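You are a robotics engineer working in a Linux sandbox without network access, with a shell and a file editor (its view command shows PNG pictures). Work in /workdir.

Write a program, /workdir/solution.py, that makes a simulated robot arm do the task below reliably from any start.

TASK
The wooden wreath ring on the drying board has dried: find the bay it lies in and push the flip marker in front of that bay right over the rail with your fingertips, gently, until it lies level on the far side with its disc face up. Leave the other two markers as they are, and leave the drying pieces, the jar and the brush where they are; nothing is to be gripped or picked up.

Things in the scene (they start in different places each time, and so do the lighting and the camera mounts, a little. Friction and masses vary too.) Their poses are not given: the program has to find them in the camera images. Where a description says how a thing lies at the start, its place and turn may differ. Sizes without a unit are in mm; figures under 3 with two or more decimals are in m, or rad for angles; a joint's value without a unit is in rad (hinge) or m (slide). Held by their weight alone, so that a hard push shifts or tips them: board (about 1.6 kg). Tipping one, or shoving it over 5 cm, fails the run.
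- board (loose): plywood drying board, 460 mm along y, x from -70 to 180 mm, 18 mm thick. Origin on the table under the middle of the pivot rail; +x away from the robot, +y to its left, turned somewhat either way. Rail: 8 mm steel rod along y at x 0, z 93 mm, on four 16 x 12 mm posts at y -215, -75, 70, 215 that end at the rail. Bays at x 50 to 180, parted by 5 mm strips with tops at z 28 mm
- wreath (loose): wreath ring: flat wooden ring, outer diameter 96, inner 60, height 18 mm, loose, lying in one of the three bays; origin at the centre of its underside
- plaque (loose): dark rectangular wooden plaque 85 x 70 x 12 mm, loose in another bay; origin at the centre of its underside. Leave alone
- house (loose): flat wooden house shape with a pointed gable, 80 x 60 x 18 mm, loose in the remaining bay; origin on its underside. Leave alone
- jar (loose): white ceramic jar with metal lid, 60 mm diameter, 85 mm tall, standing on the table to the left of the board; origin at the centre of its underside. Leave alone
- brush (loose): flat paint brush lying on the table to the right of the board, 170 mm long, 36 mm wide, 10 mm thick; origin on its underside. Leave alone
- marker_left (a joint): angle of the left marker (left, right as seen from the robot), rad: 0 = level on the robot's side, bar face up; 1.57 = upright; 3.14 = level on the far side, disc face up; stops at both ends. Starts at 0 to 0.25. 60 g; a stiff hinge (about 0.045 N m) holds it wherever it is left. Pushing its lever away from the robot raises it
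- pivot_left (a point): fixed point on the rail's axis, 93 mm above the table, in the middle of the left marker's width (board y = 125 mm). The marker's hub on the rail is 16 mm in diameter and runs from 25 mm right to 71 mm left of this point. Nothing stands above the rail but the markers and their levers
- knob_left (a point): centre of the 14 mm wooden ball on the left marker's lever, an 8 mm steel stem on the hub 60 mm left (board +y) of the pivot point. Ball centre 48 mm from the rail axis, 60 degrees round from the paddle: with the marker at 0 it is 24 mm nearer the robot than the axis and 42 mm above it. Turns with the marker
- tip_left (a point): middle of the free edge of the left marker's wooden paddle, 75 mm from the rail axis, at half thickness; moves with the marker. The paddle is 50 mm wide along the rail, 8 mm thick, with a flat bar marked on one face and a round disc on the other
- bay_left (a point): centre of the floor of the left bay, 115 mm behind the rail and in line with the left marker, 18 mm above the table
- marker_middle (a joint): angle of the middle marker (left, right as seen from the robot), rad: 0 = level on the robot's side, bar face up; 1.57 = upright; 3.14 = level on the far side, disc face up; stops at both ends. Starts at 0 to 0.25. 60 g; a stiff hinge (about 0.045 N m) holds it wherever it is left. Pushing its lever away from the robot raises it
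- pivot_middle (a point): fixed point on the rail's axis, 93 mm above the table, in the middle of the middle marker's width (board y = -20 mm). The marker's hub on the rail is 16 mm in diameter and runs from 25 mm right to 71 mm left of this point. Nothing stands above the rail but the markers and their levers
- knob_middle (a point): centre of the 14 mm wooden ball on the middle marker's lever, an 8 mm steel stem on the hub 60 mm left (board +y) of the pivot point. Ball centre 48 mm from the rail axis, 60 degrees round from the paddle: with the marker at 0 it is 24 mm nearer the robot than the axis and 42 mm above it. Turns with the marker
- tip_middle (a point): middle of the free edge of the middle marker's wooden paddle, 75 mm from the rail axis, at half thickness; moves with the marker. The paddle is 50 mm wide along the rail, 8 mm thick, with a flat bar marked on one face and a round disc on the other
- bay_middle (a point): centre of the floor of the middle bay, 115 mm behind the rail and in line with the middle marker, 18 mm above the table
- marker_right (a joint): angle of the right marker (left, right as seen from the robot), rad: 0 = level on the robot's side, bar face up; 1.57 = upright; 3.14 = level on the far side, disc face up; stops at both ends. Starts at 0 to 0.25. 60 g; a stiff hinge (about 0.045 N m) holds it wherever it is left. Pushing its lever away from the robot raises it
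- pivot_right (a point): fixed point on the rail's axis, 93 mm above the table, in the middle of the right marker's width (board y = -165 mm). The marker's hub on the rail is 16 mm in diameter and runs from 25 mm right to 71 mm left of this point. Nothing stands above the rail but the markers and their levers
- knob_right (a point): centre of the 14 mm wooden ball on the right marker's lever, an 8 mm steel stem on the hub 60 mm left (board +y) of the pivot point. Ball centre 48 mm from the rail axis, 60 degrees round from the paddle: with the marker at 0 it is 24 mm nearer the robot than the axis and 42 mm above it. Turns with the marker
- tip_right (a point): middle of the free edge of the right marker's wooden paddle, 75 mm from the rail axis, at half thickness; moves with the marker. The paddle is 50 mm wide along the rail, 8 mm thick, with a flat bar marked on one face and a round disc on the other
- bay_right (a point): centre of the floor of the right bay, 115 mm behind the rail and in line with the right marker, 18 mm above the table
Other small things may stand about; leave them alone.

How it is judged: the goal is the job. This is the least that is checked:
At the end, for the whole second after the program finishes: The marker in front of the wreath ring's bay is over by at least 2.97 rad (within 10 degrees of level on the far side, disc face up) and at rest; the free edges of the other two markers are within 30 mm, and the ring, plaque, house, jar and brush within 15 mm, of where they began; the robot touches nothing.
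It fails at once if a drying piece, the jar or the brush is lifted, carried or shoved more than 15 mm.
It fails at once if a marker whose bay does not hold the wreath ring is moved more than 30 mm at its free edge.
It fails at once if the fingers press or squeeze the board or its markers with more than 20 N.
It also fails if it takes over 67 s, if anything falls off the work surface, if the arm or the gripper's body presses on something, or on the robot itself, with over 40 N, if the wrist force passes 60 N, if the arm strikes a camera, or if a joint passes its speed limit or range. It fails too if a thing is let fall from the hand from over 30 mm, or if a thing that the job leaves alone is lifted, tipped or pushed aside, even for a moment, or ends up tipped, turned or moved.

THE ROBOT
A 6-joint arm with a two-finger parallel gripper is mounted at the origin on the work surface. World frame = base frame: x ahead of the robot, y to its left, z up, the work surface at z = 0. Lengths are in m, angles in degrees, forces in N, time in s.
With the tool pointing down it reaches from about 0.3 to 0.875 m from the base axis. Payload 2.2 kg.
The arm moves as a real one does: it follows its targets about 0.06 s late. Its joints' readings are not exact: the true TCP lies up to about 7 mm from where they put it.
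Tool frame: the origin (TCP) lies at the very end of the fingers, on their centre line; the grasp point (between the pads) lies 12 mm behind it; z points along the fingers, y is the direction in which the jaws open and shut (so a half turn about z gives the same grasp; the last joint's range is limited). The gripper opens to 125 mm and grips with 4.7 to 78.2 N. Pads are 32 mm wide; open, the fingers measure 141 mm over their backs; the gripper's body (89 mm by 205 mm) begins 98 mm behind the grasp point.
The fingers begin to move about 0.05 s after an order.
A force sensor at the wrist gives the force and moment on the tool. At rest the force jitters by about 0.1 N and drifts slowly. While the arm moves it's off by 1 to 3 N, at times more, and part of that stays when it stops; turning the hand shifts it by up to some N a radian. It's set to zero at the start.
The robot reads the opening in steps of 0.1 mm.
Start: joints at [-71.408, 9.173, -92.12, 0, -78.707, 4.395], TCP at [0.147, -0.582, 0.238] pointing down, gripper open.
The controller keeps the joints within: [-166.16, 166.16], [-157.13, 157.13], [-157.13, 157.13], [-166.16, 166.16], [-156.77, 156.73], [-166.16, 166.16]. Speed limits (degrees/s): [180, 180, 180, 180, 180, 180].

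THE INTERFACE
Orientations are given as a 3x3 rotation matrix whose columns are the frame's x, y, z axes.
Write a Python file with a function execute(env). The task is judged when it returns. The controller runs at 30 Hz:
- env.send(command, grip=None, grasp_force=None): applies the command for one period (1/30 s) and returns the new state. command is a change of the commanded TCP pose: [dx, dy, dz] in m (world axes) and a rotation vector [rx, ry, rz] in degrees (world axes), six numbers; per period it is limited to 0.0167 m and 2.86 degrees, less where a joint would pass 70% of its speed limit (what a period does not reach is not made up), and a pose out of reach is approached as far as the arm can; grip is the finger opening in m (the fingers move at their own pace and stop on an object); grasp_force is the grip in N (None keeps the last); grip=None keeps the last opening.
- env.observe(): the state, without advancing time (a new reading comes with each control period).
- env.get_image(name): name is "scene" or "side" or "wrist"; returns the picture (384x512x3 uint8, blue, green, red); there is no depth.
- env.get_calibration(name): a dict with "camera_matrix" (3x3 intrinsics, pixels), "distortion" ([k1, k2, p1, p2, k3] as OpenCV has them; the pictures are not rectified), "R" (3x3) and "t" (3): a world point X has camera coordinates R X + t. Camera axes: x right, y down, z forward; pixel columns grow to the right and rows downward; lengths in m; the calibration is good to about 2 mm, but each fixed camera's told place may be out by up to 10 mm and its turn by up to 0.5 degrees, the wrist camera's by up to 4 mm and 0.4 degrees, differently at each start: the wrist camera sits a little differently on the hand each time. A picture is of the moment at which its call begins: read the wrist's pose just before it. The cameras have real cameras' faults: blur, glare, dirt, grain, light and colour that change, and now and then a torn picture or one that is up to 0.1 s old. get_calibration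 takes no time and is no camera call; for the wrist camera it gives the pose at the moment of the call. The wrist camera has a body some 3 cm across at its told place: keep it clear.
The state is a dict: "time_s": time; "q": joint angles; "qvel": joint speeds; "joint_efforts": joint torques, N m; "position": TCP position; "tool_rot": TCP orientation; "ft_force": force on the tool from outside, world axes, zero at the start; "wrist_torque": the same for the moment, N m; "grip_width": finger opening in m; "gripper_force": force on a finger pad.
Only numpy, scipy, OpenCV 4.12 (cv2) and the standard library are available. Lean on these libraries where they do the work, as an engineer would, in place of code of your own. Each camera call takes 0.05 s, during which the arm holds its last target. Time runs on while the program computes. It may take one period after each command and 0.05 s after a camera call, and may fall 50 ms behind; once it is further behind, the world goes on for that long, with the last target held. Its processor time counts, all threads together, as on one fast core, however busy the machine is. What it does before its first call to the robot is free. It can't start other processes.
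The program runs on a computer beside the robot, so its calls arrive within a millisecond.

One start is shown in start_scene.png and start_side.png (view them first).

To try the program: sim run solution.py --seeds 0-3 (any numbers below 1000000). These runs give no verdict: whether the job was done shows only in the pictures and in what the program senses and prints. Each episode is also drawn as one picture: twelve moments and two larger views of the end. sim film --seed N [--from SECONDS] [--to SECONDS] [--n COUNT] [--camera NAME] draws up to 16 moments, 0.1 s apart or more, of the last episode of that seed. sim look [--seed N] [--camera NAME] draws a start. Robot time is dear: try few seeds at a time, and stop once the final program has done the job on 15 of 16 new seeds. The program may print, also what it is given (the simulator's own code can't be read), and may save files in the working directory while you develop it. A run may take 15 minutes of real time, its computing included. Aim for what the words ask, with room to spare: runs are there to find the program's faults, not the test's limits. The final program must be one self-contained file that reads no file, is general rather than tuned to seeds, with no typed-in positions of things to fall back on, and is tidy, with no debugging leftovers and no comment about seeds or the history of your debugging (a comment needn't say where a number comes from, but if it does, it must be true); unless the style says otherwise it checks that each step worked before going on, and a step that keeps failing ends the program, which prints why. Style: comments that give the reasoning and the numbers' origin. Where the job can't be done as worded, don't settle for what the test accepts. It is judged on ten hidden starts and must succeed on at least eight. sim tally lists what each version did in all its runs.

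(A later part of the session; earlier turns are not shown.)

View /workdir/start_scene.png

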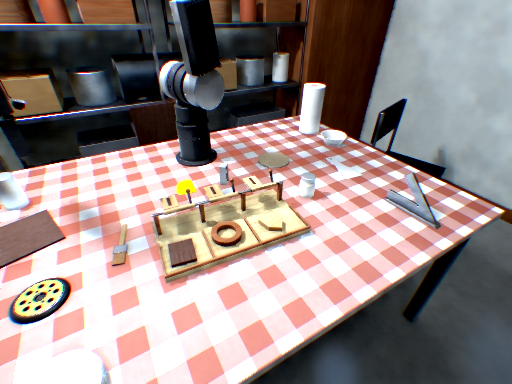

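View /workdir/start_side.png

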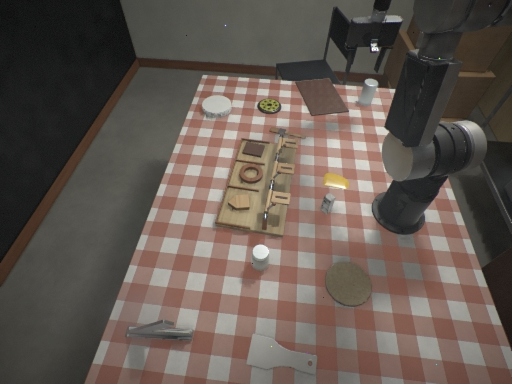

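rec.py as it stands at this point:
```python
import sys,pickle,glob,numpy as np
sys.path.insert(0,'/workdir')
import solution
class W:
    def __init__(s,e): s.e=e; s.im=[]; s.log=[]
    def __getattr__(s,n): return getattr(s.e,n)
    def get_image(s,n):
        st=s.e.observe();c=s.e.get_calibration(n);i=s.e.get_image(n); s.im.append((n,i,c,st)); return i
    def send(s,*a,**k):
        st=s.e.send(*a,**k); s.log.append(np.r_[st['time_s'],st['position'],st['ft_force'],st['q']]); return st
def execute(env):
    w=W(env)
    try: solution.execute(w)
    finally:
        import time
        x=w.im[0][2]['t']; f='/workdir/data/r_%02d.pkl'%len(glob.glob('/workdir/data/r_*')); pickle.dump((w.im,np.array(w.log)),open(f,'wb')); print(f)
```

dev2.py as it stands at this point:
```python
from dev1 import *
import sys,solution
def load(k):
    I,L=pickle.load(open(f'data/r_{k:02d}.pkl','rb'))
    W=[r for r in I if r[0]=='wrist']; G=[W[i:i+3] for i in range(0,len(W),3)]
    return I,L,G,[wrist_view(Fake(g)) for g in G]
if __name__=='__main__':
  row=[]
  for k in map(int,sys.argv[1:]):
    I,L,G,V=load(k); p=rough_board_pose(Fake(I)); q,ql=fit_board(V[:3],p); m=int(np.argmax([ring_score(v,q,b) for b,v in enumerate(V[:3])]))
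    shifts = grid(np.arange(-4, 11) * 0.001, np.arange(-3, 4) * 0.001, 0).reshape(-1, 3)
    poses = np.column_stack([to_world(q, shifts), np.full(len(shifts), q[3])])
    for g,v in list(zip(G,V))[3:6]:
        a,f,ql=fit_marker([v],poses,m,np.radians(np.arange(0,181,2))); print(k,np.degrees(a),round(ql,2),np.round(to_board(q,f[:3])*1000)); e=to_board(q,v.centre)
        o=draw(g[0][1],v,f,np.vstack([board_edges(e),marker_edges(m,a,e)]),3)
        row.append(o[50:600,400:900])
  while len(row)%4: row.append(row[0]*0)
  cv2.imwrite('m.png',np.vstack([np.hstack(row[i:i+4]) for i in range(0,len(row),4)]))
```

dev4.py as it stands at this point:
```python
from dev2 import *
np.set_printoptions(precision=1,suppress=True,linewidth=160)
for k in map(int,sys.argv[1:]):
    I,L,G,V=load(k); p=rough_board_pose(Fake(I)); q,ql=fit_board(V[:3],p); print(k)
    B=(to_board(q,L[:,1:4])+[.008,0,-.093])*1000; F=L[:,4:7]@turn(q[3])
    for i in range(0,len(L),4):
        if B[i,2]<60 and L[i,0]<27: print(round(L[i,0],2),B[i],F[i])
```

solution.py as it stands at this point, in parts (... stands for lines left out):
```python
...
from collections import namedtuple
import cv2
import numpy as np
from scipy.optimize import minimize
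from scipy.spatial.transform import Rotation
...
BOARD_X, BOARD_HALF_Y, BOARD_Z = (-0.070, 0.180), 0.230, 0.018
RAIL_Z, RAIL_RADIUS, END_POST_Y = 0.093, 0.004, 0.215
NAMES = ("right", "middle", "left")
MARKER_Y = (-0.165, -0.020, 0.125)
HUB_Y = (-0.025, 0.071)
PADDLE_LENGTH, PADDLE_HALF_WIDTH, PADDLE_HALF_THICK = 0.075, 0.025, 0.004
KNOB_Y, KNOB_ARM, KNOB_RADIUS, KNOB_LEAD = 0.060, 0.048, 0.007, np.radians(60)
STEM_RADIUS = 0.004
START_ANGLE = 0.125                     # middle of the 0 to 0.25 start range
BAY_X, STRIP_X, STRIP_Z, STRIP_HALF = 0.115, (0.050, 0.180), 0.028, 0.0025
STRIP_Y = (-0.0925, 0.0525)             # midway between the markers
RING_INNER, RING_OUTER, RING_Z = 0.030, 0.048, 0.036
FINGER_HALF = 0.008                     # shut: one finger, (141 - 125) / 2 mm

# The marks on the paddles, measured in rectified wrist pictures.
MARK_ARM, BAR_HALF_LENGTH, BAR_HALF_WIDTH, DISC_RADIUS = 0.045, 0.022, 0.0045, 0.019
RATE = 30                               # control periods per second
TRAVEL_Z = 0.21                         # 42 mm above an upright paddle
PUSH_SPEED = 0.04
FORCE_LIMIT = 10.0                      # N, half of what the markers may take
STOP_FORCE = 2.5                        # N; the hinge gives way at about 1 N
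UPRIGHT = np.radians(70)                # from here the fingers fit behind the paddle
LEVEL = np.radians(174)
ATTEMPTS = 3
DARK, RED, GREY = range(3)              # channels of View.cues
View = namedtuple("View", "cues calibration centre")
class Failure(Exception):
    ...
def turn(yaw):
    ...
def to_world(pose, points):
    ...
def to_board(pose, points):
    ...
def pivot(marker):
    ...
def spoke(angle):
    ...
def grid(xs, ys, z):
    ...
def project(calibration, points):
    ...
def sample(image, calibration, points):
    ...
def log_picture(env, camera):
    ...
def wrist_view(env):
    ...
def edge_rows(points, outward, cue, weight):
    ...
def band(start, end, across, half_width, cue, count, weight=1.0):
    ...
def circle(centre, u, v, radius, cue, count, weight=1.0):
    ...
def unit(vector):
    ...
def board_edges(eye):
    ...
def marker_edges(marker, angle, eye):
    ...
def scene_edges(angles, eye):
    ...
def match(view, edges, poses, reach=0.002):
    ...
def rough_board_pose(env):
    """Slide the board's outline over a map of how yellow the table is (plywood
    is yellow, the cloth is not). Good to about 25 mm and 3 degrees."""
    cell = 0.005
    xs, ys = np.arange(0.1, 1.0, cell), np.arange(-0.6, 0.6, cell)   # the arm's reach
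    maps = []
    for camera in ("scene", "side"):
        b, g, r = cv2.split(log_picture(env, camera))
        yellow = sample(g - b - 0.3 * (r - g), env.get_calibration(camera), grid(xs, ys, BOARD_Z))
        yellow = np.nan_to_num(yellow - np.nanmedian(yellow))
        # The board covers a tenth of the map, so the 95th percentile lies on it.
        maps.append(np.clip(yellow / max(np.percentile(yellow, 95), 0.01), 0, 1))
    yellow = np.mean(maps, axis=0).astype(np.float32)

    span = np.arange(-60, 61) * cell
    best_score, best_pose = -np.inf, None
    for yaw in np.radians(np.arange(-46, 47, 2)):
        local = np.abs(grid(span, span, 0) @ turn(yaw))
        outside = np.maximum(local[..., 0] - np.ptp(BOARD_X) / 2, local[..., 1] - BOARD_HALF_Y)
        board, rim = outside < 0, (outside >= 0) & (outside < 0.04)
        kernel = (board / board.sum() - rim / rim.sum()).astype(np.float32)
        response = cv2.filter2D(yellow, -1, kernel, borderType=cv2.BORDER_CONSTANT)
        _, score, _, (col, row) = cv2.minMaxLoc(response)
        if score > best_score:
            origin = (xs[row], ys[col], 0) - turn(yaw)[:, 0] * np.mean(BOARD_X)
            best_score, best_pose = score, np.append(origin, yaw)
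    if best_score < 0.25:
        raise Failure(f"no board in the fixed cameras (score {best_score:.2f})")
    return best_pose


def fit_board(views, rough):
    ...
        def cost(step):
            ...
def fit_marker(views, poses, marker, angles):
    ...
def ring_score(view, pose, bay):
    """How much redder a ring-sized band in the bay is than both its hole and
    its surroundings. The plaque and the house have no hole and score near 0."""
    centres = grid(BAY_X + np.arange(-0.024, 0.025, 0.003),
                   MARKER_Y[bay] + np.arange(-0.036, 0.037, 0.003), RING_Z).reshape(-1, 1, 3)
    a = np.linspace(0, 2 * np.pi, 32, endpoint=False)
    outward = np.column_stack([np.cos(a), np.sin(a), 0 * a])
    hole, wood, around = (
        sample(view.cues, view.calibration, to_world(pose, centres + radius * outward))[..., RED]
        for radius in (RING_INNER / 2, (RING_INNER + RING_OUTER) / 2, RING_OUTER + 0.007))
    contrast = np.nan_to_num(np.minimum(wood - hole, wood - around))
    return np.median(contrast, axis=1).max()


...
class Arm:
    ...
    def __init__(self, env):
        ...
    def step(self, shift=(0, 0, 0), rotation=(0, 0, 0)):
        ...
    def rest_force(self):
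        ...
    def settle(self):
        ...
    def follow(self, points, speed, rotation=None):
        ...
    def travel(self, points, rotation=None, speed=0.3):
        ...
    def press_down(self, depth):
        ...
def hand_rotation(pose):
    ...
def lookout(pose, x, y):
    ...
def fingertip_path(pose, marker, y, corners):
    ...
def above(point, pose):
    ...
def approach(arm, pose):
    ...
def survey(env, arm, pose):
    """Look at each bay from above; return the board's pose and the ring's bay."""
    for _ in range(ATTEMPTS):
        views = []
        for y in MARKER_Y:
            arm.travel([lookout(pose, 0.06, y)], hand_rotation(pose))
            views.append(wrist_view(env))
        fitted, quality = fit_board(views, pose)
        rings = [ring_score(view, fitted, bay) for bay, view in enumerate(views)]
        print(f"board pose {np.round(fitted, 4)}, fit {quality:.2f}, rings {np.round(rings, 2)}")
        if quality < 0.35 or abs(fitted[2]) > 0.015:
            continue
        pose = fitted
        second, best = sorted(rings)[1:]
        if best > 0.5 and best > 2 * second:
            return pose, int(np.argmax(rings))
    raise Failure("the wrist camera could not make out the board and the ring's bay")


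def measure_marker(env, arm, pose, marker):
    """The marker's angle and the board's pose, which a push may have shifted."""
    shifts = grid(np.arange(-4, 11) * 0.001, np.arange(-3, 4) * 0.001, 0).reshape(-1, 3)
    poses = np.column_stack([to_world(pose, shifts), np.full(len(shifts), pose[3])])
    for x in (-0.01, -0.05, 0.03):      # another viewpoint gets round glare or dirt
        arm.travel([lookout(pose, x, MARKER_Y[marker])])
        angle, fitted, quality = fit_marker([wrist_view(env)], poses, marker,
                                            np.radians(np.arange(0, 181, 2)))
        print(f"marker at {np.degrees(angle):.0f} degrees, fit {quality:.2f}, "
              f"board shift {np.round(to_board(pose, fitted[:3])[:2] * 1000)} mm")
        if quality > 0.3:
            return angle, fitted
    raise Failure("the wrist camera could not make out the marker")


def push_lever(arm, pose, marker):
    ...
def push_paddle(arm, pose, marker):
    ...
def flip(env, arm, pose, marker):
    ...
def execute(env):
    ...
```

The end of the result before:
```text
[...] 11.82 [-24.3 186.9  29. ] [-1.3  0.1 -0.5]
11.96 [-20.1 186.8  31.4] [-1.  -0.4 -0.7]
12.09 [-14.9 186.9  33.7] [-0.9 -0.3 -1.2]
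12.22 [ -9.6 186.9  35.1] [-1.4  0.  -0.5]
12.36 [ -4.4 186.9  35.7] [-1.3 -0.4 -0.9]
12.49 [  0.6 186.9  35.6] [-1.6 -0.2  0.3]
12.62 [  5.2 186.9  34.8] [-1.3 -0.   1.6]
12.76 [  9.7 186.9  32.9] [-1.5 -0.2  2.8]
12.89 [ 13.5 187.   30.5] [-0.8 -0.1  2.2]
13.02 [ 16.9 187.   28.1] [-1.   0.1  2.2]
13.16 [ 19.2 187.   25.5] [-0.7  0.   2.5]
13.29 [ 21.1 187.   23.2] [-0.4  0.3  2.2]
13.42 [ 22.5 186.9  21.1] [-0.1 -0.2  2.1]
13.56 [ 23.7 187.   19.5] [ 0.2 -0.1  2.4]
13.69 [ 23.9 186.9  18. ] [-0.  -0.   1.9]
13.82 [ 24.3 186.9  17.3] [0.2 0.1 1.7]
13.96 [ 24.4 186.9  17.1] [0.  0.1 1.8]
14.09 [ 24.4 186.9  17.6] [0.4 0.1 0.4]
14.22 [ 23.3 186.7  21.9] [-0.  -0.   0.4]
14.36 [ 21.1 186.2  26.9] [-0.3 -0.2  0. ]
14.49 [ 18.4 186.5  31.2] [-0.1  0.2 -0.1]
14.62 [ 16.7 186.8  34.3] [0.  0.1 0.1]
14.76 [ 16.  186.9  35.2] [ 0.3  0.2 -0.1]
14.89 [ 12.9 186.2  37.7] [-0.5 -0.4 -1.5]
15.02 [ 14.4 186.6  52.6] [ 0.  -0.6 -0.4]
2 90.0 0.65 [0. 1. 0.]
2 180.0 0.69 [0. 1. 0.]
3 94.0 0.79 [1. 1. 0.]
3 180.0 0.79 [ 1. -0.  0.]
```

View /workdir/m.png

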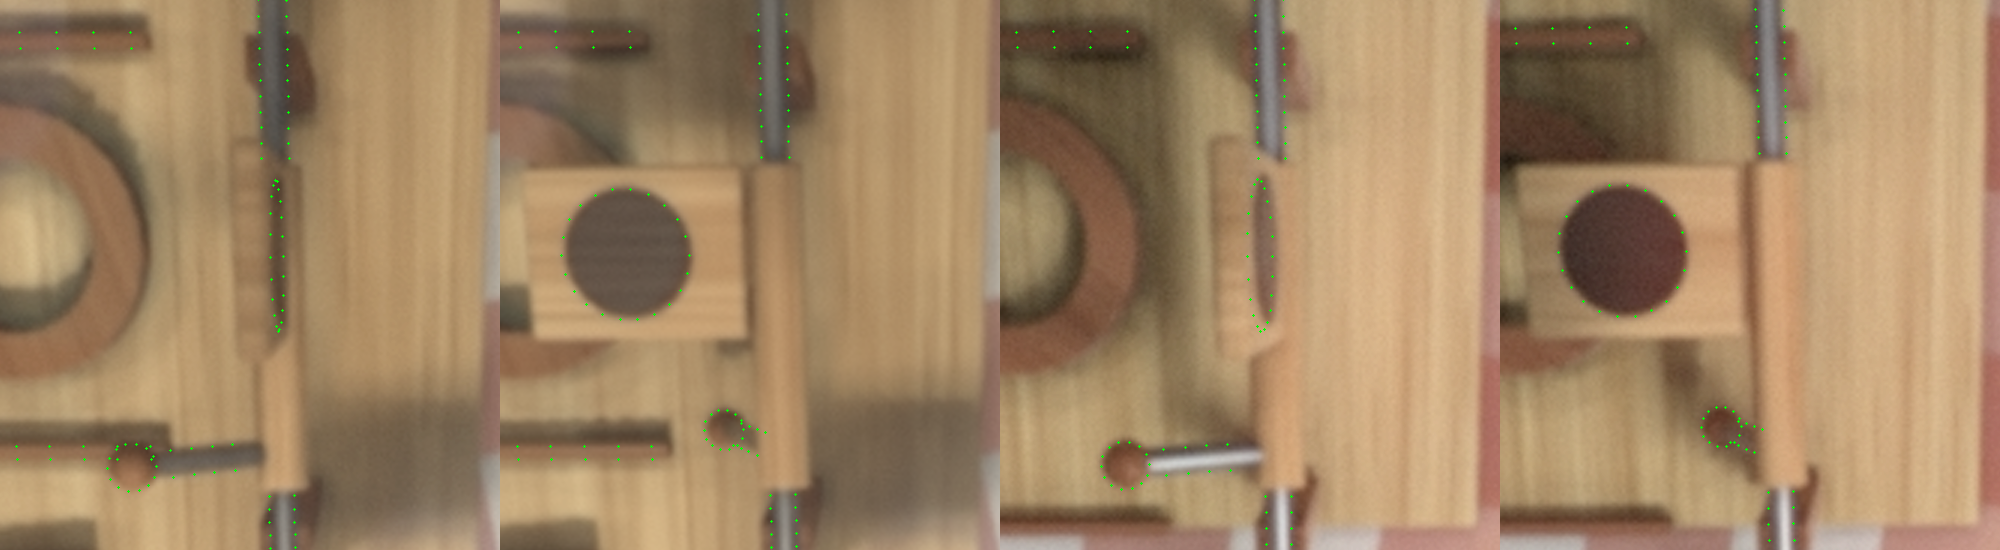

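```bash
cd /workdir; sed -i 's/for x in (-0.01, -0.05, 0.03):      #/for x in (-0.03, 0.01, -0.06):      #/' solution.py; sim run rec.py --seeds 3-8 | grep -v drawn; python3 dev2.py 4 5 6 7 8 9
```

View /workdir/m.png

```text
seed 3: ran (32.25 s, 0.4 s of it while the program computed)
  peaks (forces smoothed over 0.04 s; joint_speed as a share of its limit): {'wrist_N': 5.12, 'joint_speed': 0.31}
  printed:
    board pose [ 0.5127 -0.0354 -0.0007 -0.2539], fit 0.70, rings [0.93 0.02 0.14]
    the ring lies in the right bay
    marker at 80 degrees, fit 0.51, board shift [-1.  1.] mm
    stop felt at -3.8 mm from level
    marker at 180 degrees, fit 0.63, board shift [0. 1.] mm
    done: the marker lies level on the far side
    /workdir/data/r_06.pkl
seed 4: ran (29.59 s, 0.57 s of it while the program computed)
  peaks (forces smoothed over 0.04 s; joint_speed as a share of its limit): {'wrist_N': 3.97, 'joint_speed': 0.31}
  printed:
    board pose [ 0.5587 -0.0564 -0.0099 -0.2642], fit 0.74, rings [0.06 0.08 0.88]
    the ring lies in the left bay
    marker at 98 degrees, fit 0.78, board shift [2. 1.] mm
    stop felt at +4.8 mm from level
    marker at 180 degrees, fit 0.71, board shift [0. 0.] mm
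    done: the marker lies level on the far side
    /workdir/data/r_04.pkl
seed 5: ran (35.54 s, 0.91 s of it while the program computed)
  peaks (forces smoothed over 0.04 s; joint_speed as a share of its limit): {'wrist_N': 3.07, 'joint_speed': 0.24}
  printed:
    board pose [ 5.124e-01 -5.000e-04 -5.800e-03  9.080e-02], fit 0.73, rings [0.09 0.44 0.08]
    board pose [ 0.5123 -0.0006 -0.0062  0.0917], fit 0.73, rings [0.11 0.51 0.05]
    the ring lies in the middle bay
    marker at 90 degrees, fit 0.70, board shift [0. 1.] mm
    stop felt at +2.0 mm from level
    marker at 180 degrees, fit 0.79, board shift [0. 0.] mm
    done: the marker lies level on the far side
    /workdir/data/r_07.pkl
seed 6: ran (31.57 s, 0.66 s of it while the program computed)
  peaks (forces smoothed over 0.04 s; joint_speed as a share of its limit): {'wrist_N': 4.91, 'joint_speed': 0.21}
  printed:
    board pose [ 0.5286 -0.0536 -0.0031  0.2306], fit 0.74, rings [0.02 1.28 0.15]
    the ring lies in the middle bay
    marker at 88 degrees, fit 0.55, board shift [-0.  2.] mm
    stop felt at -1.5 mm from level
    marker at 178 degrees, fit 0.48, board shift [0. 0.] mm
    done: the marker lies level on the far side
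    /workdir/data/r_05.pkl
seed 7: ran (32.44 s, 0.49 s of it while the program computed)
  peaks (forces smoothed over 0.04 s; joint_speed as a share of its limit): {'wrist_N': 3.13, 'joint_speed': 0.22}
  printed:
    board pose [ 0.5298  0.1502 -0.0047  0.1851], fit 0.72, rings [0.82 0.28 0.08]
    the ring lies in the right bay
    marker at 92 degrees, fit 0.59, board shift [-1.  1.] mm
    stop felt at +0.3 mm from level
    marker at 180 degrees, fit 0.62, board shift [0. 0.] mm
    done: the marker lies level on the far side
    /workdir/data/r_08.pkl
seed 8: ran (31.5 s, 0.32 s of it while the program computed)
  peaks (forces smoothed over 0.04 s; joint_speed as a share of its limit): {'wrist_N': 4.17, 'joint_speed': 0.23}
  printed:
    board pose [ 0.5024  0.0695 -0.0029  0.1357], fit 0.72, rings [0.17 1.47 0.15]
    the ring lies in the middle bay
    marker at 88 degrees, fit 0.73, board shift [-0.  1.] mm
    stop felt at -1.5 mm from level
    marker at 180 degrees, fit 0.68, board shift [0. 0.] mm
    done: the marker lies level on the far side
    /workdir/data/r_09.pkl
6 run
4 98.0 0.78 [2. 1. 0.]
4 180.0 0.71 [2. 1. 0.]
5 88.0 0.55 [-0.  2.  0.]
5 178.0 0.48 [-0.  2.  0.]
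6 80.0 0.51 [-1.  1.  0.]
6 180.0 0.63 [-1.  2.  0.]
7 14.0 0.88 [0. 0. 0.]
7 12.000000000000002 0.78 [0. 0. 0.]
7 118.00000000000001 0.54 [-0. -1.  0.]
8 92.0 0.59 [-1.  1.  0.]
8 180.0 0.62 [-1.  1.  0.]
9 88.0 0.73 [-0.  1.  0.]
9 180.0 0.68 [-0.  1.  0.]
```

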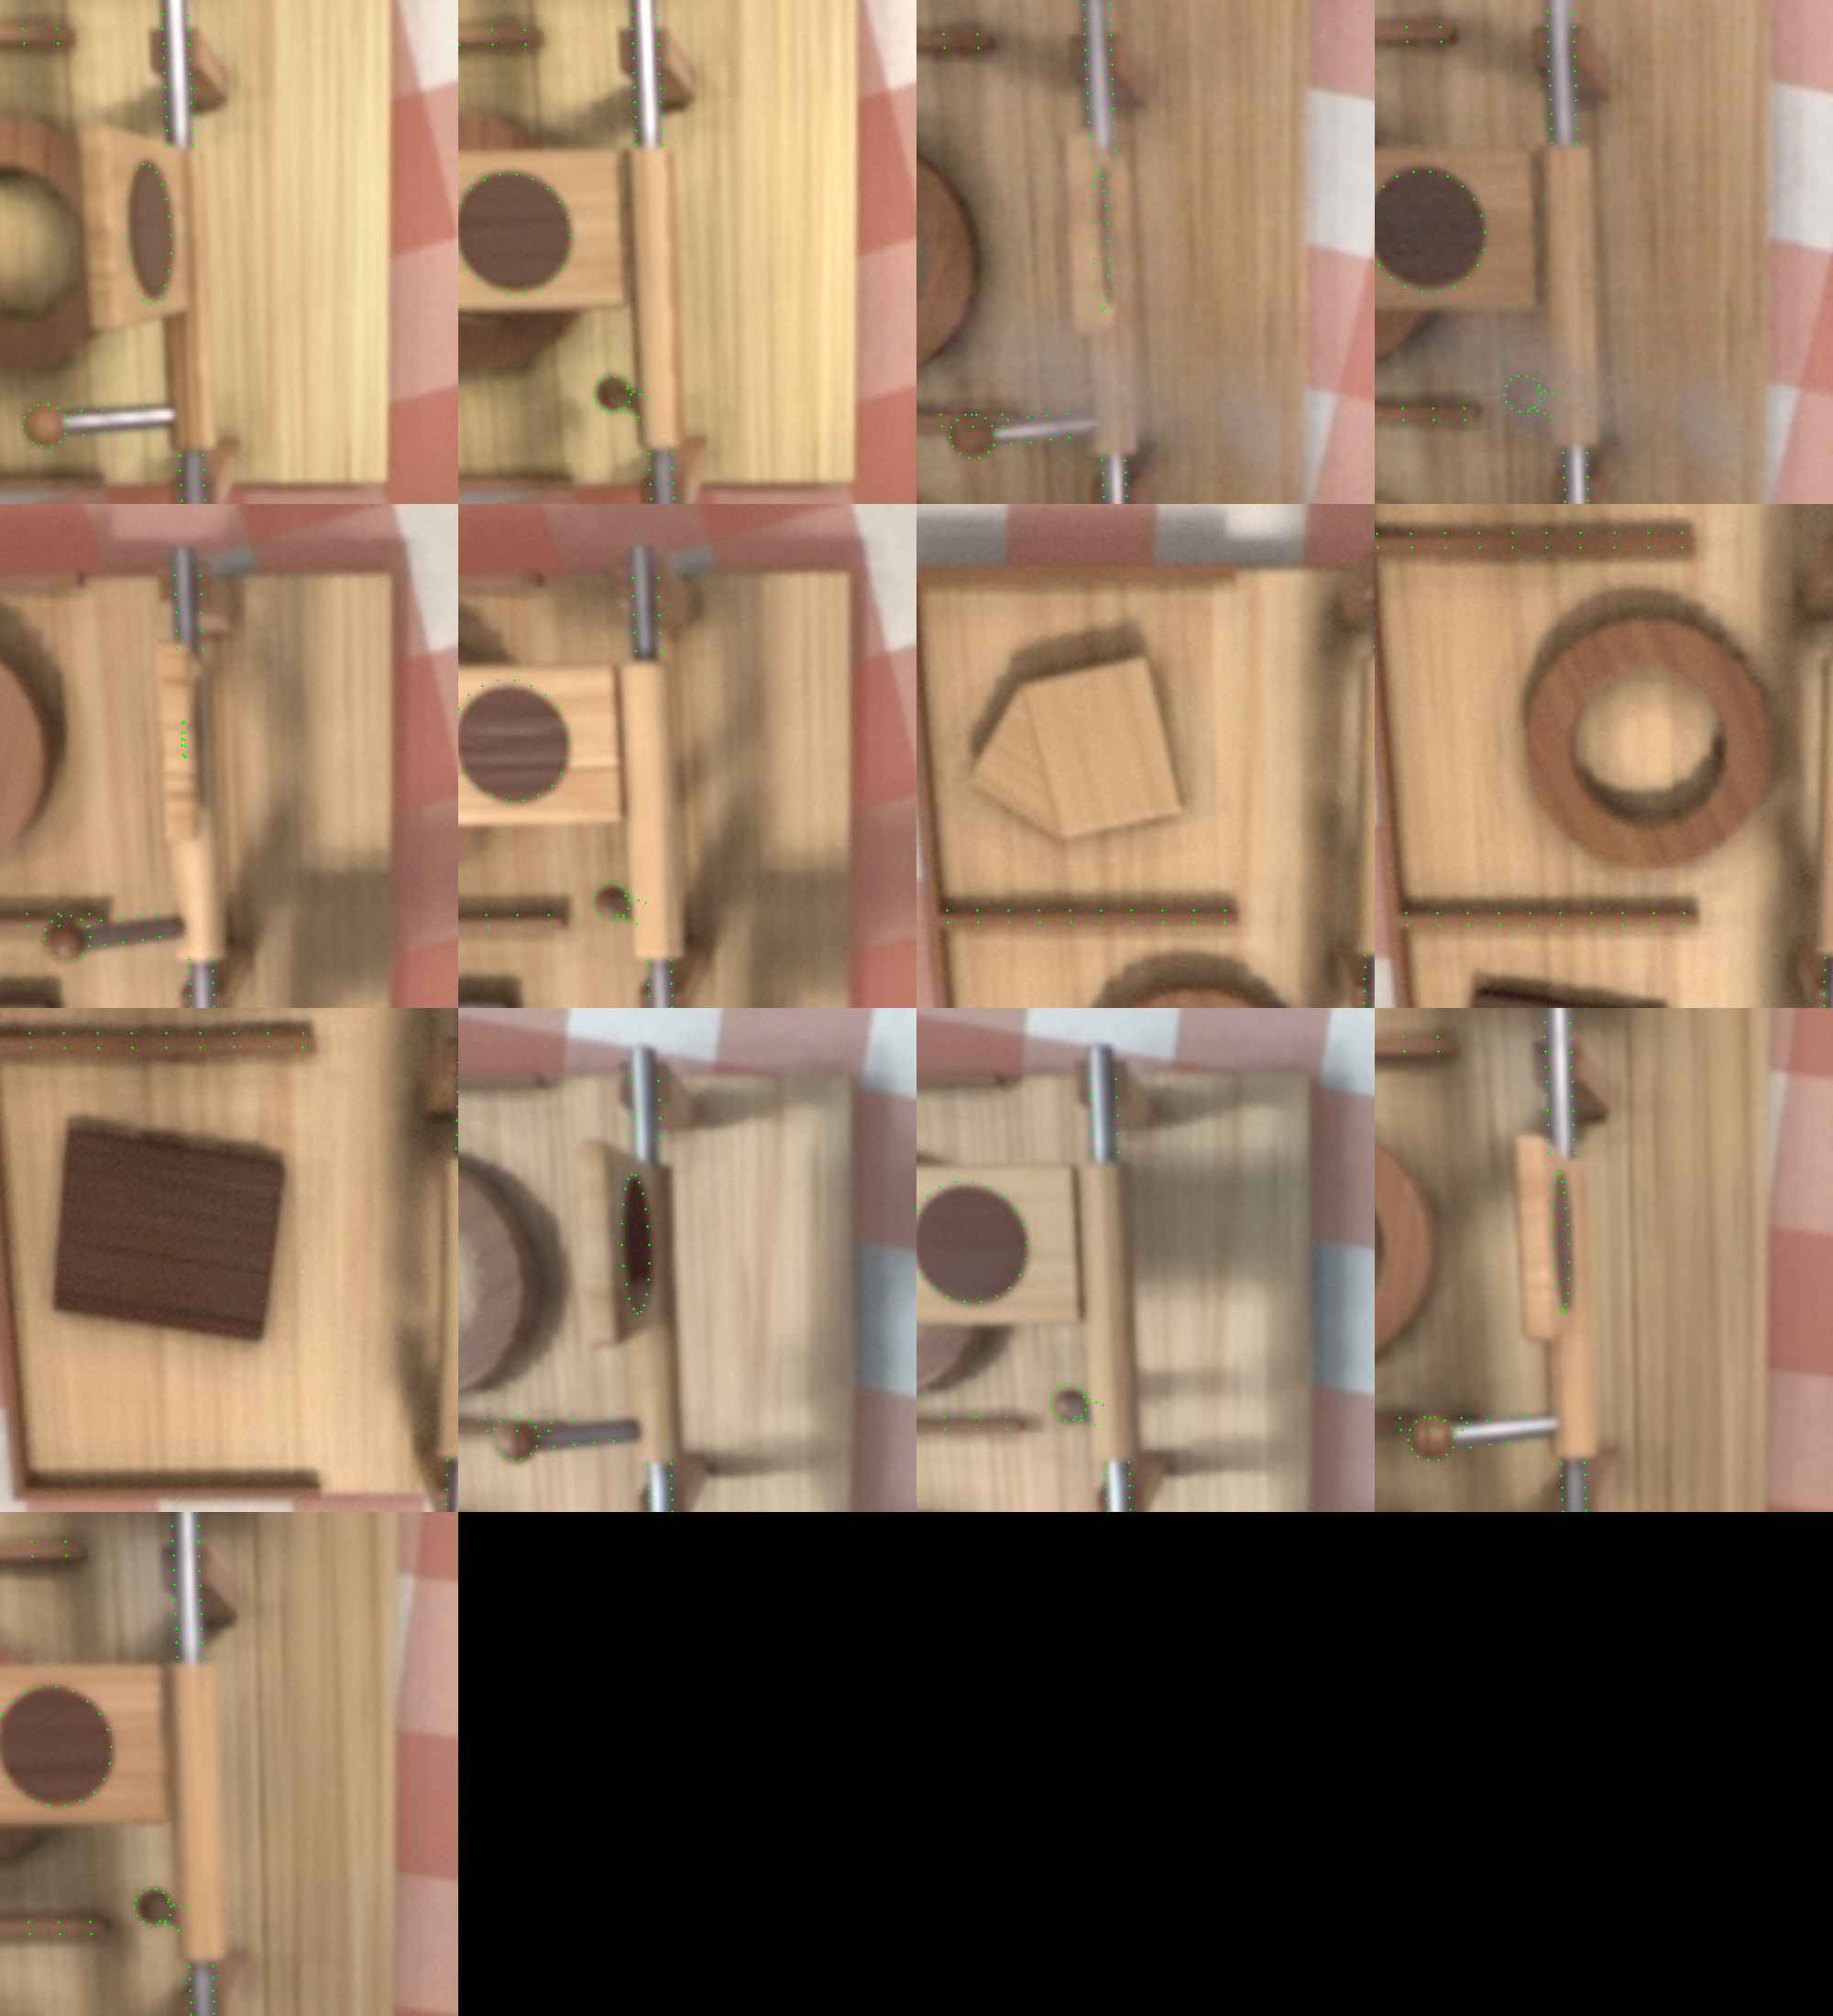

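```bash
cd /workdir; cat > dev5.py <<'E'
from dev2 import *
np.set_printoptions(precision=2,suppress=True,linewidth=160)
ims=[]
for k in map(int,sys.argv[1:]):
    I,L,G,V=load(k); p=rough_board_pose(Fake(I)); q,ql=fit_board(V[:3],p)
    B=(to_board(q,L[:,1:4])+[.008,0,-.093])*1000; F=L[:,4:7]@turn(q[3]); F=np.array([np.convolve(f,np.ones(3)/3,'same') for f in F.T]).T
    low=B[:,2]<60; lev=low&(np.abs((B[:,1,None]-np.array(MARKER_Y)*1000-62)).min(1)<6); pad=low&~lev
    print(k,'rough err',to_board(q,p[:3])*1000,round(np.degrees(p[3]-q[3]),1),'lever Fx,Fz',F[lev,0].min().round(1),F[lev,2].max().round(1),'paddle',F[pad,0].min().round(1),F[pad,2].max().round(1),'q6',L[:,12].max().round(),np.array([ring_score(v,q,b) for b,v in enumerate(V[:3])]))
    ims.append(np.hstack([cv2.remap(G[b][0][1],project(V[b].calibration,to_world(q,grid(np.arange(.2,0,-.001),MARKER_Y[b]+np.arange(.1,-.1,-.001),.036))),None,1) for b in (2,1,0)]))
while len(ims)%3: ims.append(ims[0]*0)
cv2.imwrite('m.png',np.vstack([np.hstack(ims[i:i+3]) for i in range(0,len(ims),3)]))
E
python3 dev5.py 2 3 4 5 6 7 8 9; python3 dev4.py 4 6 | awk '$1<16.5' | awk 'NR%2==1'
```

View /workdir/m.png

```text
2 rough err [14.92  4.79  5.35] -1.3 lever Fx,Fz -1.6 2.9 paddle -1.0 4.8 q6 125.0 [0.05 1.47 0.17]
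3 rough err [ -3.08 -10.1    4.96] 0.0 lever Fx,Fz -1.6 2.8 paddle -1.3 4.5 q6 108.0 [0.08 0.27 1.83]
4 rough err [2.89 2.4  9.87] -0.9 lever Fx,Fz -1.9 3.6 paddle -1.7 4.1 q6 124.0 [0.06 0.08 0.88]
5 rough err [7.87 0.33 3.14] -1.2 lever Fx,Fz -2.0 3.0 paddle -1.2 5.2 q6 99.0 [0.02 1.28 0.15]
6 rough err [10.28 -3.85  0.74] 0.5 lever Fx,Fz -1.5 2.6 paddle -1.1 5.0 q6 121.0 [0.93 0.02 0.14]
7 rough err [ 7.36 -5.91  5.84] 0.8 lever Fx,Fz -1.6 3.0 paddle -1.0 3.1 q6 110.0 [0.09 0.44 0.08]
8 rough err [ 0.1  -4.9   4.74] -0.6 lever Fx,Fz -1.8 2.5 paddle -1.4 3.0 q6 117.0 [0.82 0.28 0.08]
9 rough err [  1.44 -12.48   2.9 ] 0.2 lever Fx,Fz -1.4 2.7 paddle -1.4 4.3 q6 113.0 [0.17 1.47 0.15]
4
9.2 [-46.3 187.6  34.1] [-0.6  0.3  0.4]
9.47 [-46.3 187.8  10.3] [ 0.   0.3 -0.1]
9.73 [-46.3 188.    0.6] [-0.2  0.  -0.1]
10.0 [-46.1 188.2   0.8] [-0.2 -0.1  0.2]
10.27 [-46.1 188.2   0.8] [-0.3  0.2  0.1]
10.53 [-46.1 187.1   2.9] [-0.4 -0.2 -0.3]
10.8 [-43.  187.1   8.6] [-0.2 -0.1 -0.2]
11.07 [-39.1 187.   15.1] [-0.4  0.4  0.1]
11.33 [-33.1 187.   21.7] [-0.6 -0.1 -0.3]
11.6 [-25.8 186.9  27.5] [-0.6  0.1 -0.4]
11.87 [-17.4 186.8  32.6] [-1.4 -0.1 -0.8]
12.13 [ -7.  186.8  35.6] [-1.5 -0.2 -0.4]
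12.4 [  3.8 187.   35.6] [-1.2 -0.3  1.7]
12.67 [ 11.7 186.9  32.1] [-1.3  0.5  3.7]
12.93 [ 17.7 186.7  26.6] [-1.2  0.   2.8]
13.2 [ 21.7 186.7  21.9] [-0.6  0.3  2.4]
13.47 [ 23.7 186.7  18.6] [-0.5  0.   2.2]
13.73 [ 24.6 186.8  17.2] [-0.5  0.   2. ]
14.0 [ 24.3 186.7  19.1] [-0.3  0.4 -0.3]
14.27 [ 19.9 186.5  29.1] [-0.2  0.1 -0.1]
14.53 [ 16.3 187.   35.2] [-0.2  0.1  0.5]
14.8 [ 13.4 185.4  43.4] [-0.5 -0.6 -1. ]
9.92 [ -46.3 -102.8   56.8] [ 0.  -0.1  0.1]
10.18 [ -46.2 -102.8   26.6] [-0.2 -0.2 -0.5]
10.45 [ -46.2 -102.8    5.6] [-0.5 -0.4 -0.6]
10.72 [ -45.9 -102.7   -0.1] [-0.1 -0.3 -0.2]
10.98 [ -45.9 -102.7   -0.1] [-0.  -0.2 -0.1]
11.25 [ -46.  -102.7   -0. ] [-0.1 -0.1 -0.3]
11.52 [ -45.  -102.7    4.2] [-0.2 -0.1 -0.4]
11.78 [ -42.4 -102.5    9.7] [-0.4 -0.2 -0.6]
12.05 [ -37.8 -102.9   16.8] [-0.1 -0.3 -0.4]
12.32 [ -31.7 -103.1   22.6] [-0.4 -0.1 -0.3]
12.58 [ -25.  -103.1   28.5] [-1.4 -0.1 -1.6]
12.85 [ -15.  -103.1   33.6] [-1.3 -0.5 -1.3]
13.12 [  -4.6 -103.1   35.7] [-1.5 -0.4 -1. ]
13.38 [   5.1 -103.1   34.9] [-1.  -0.3  1.5]
13.65 [  13.5 -103.1   30.6] [-0.7 -0.   1.8]
13.92 [  19.1 -103.1   25.6] [-0.9 -0.1  1.8]
14.18 [  22.9 -103.1   21.3] [-0.1 -0.1  2.4]
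14.45 [  24.  -103.1   18.1] [-0.  -0.2  1.9]
14.72 [  24.6 -103.1   17.2] [-0.  -0.2  2. ]
14.98 [  23.1 -103.2   21.8] [ 0.1 -0.2 -0.3]
15.25 [  18.3 -103.5   31.2] [-0.3 -0.2 -0.2]
15.52 [  16.  -103.7   35.2] [ 0.4 -0.1 -0.4]
15.78 [  14.4 -103.3   52.6] [ 0.3 -0.1 -1. ]
```

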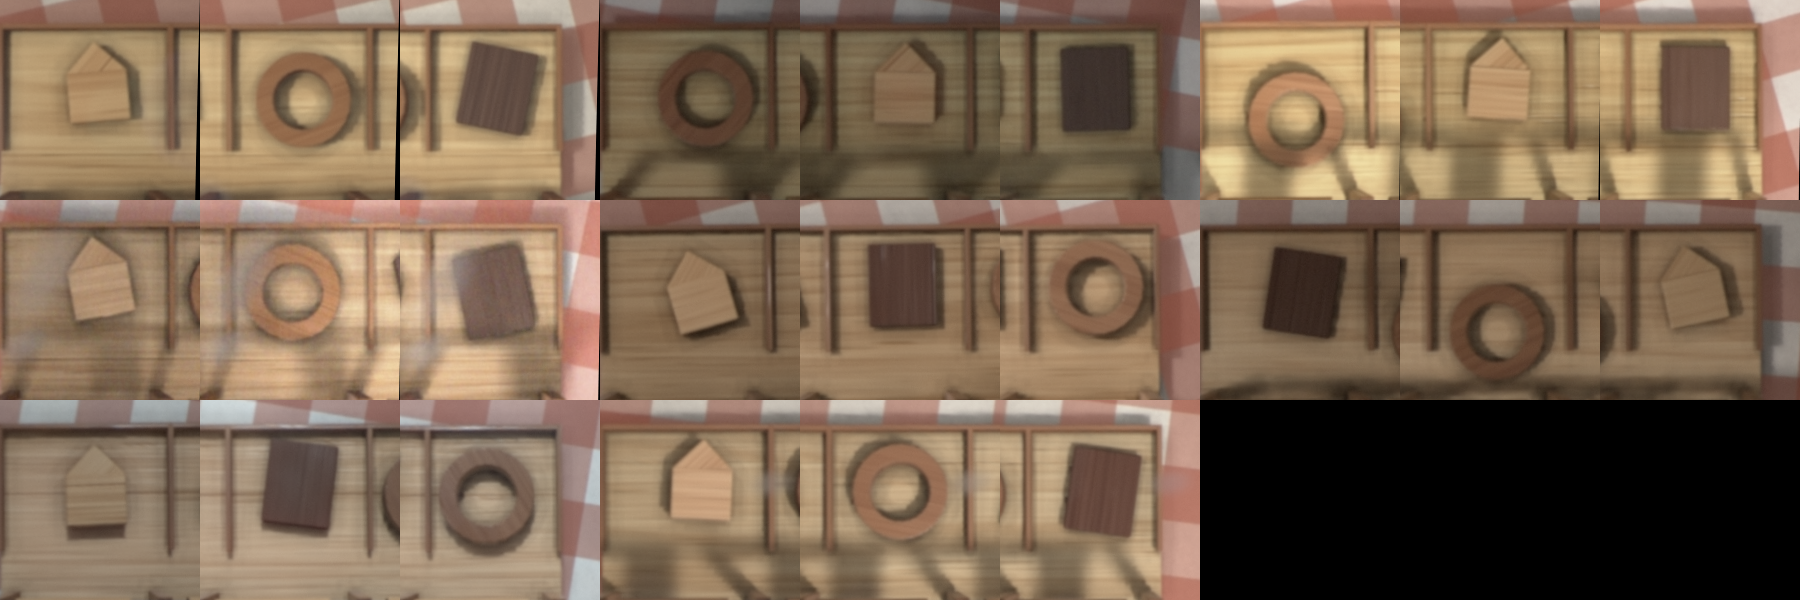

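```bash
cd /workdir; python3 - <<'E'
s=open('solution.py').read()
def rep(a,b):
    global s
    assert s.count(a)==1,a
    s=s.replace(a,b)
rep('''    its surroundings. The plaque and the house have no hole and score near 0."""
    centres = grid(BAY_X + np.arange(-0.024, 0.025, 0.003),
''','''    its surroundings, over 70% of the way round. The plaque and the house have
    no hole and score near 0. The ring may stick out of the bay's open end."""
    centres = grid(np.arange(STRIP_X[0] - 0.010, STRIP_X[1] - RING_OUTER + 0.010, 0.003),
''')
rep("np.median(contrast, axis=1).max()","np.percentile(contrast, 30, axis=1).max()")
rep("BAY_X, STRIP_X, STRIP_Z, STRIP_HALF = 0.115, ","STRIP_X, STRIP_Z, STRIP_HALF = ")
rep("if best > 0.5 and best > 2 * second:","if best > 0.3 and best > 2 * second:")
rep('''        print(f"board pose {np.round(fitted, 4)}, fit {quality:.2f}, rings {np.round(rings, 2)}")''','''        print(f"board at {np.round(fitted[:3] * 1000)} mm, turned {np.degrees(fitted[3]):.1f} "
              f"degrees, fit {quality:.2f}, ring scores {np.round(rings, 2)}")''')
open('solution.py','w').write(s)
E
python3 dev5.py 2 3 4 5 6 7 8 9
python3 - <<'E'
import re
src=open('/workdir/solution.py').read().replace("    return best_pose","    print('rough score',round(best_score,2)); return best_pose")
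import sys; sys.path.insert(0,'/workdir')
from dev2 import *
ns={}; exec(src,ns)
for k in range(2,10):
    I,L,G,V=load(k); p=ns['rough_board_pose'](Fake(I)); q,ql=fit_board(V[:3],p)
    # wrong-pose fit quality, and convergence from bad rough poses
    print(' wrong', [round(fit_board(V[:3],q+d)[1],2) for d in ([.08,0,0,0],[0,.07,0,0],[0,.145,0,0])], 'conv',[np.abs(fit_board(V[:3],q*[1,1,0,1]+d)[0]-q)[:3].max().round(4) for d in ([.03,.02,0,.06],[-.025,-.03,0,-.06])])
E
```

```text
2 rough err [14.92  4.79  5.35] -1.3 lever Fx,Fz -1.6 2.9 paddle -1.0 4.8 q6 125.0 [-0.01  1.43 -0.01]
3 rough err [ -3.08 -10.1    4.96] 0.0 lever Fx,Fz -1.6 2.8 paddle -1.3 4.5 q6 108.0 [-0.02  0.02  1.73]
4 rough err [2.89 2.4  9.87] -0.9 lever Fx,Fz -1.9 3.6 paddle -1.7 4.1 q6 124.0 [-0.03 -0.01  1.27]
5 rough err [7.87 0.33 3.14] -1.2 lever Fx,Fz -2.0 3.0 paddle -1.2 5.2 q6 99.0 [-0.01  1.17 -0.01]
6 rough err [10.28 -3.85  0.74] 0.5 lever Fx,Fz -1.5 2.6 paddle -1.1 5.0 q6 121.0 [ 0.83 -0.    0.05]
7 rough err [ 7.36 -5.91  5.84] 0.8 lever Fx,Fz -1.6 3.0 paddle -1.0 3.1 q6 110.0 [ 0.02  1.34 -0.05]
8 rough err [ 0.1  -4.9   4.74] -0.6 lever Fx,Fz -1.8 2.5 paddle -1.4 3.0 q6 117.0 [ 0.72  0.01 -0.  ]
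9 rough err [  1.44 -12.48   2.9 ] 0.2 lever Fx,Fz -1.4 2.7 paddle -1.4 4.3 q6 113.0 [-0.    1.42 -0.  ]
rough score 0.67
 wrong [np.float64(0.11), np.float64(0.1), np.float64(0.62)] conv [np.float64(0.0002), np.float64(0.0001)]
rough score 0.62
 wrong [np.float64(0.11), np.float64(0.17), np.float64(0.67)] conv [np.float64(0.0001), np.float64(0.0)]
rough score 0.68
 wrong [np.float64(0.1), np.float64(0.14), np.float64(0.63)] conv [np.float64(0.0001), np.float64(0.0002)]
rough score 0.66
 wrong [np.float64(0.14), np.float64(0.11), np.float64(0.64)] conv [np.float64(0.0001), np.float64(0.0001)]
rough score 0.69
 wrong [np.float64(0.14), np.float64(0.09), np.float64(0.62)] conv [np.float64(0.0001), np.float64(0.0001)]
rough score 0.58
 wrong [np.float64(0.12), np.float64(0.12), np.float64(0.62)] conv [np.float64(0.0002), np.float64(0.0002)]
rough score 0.53
 wrong [np.float64(0.11), np.float64(0.1), np.float64(0.64)] conv [np.float64(0.0002), np.float64(0.0003)]
rough score 0.6
 wrong [np.float64(0.08), np.float64(0.12), np.float64(0.63)] conv [np.float64(0.0001), np.float64(0.0008)]
```

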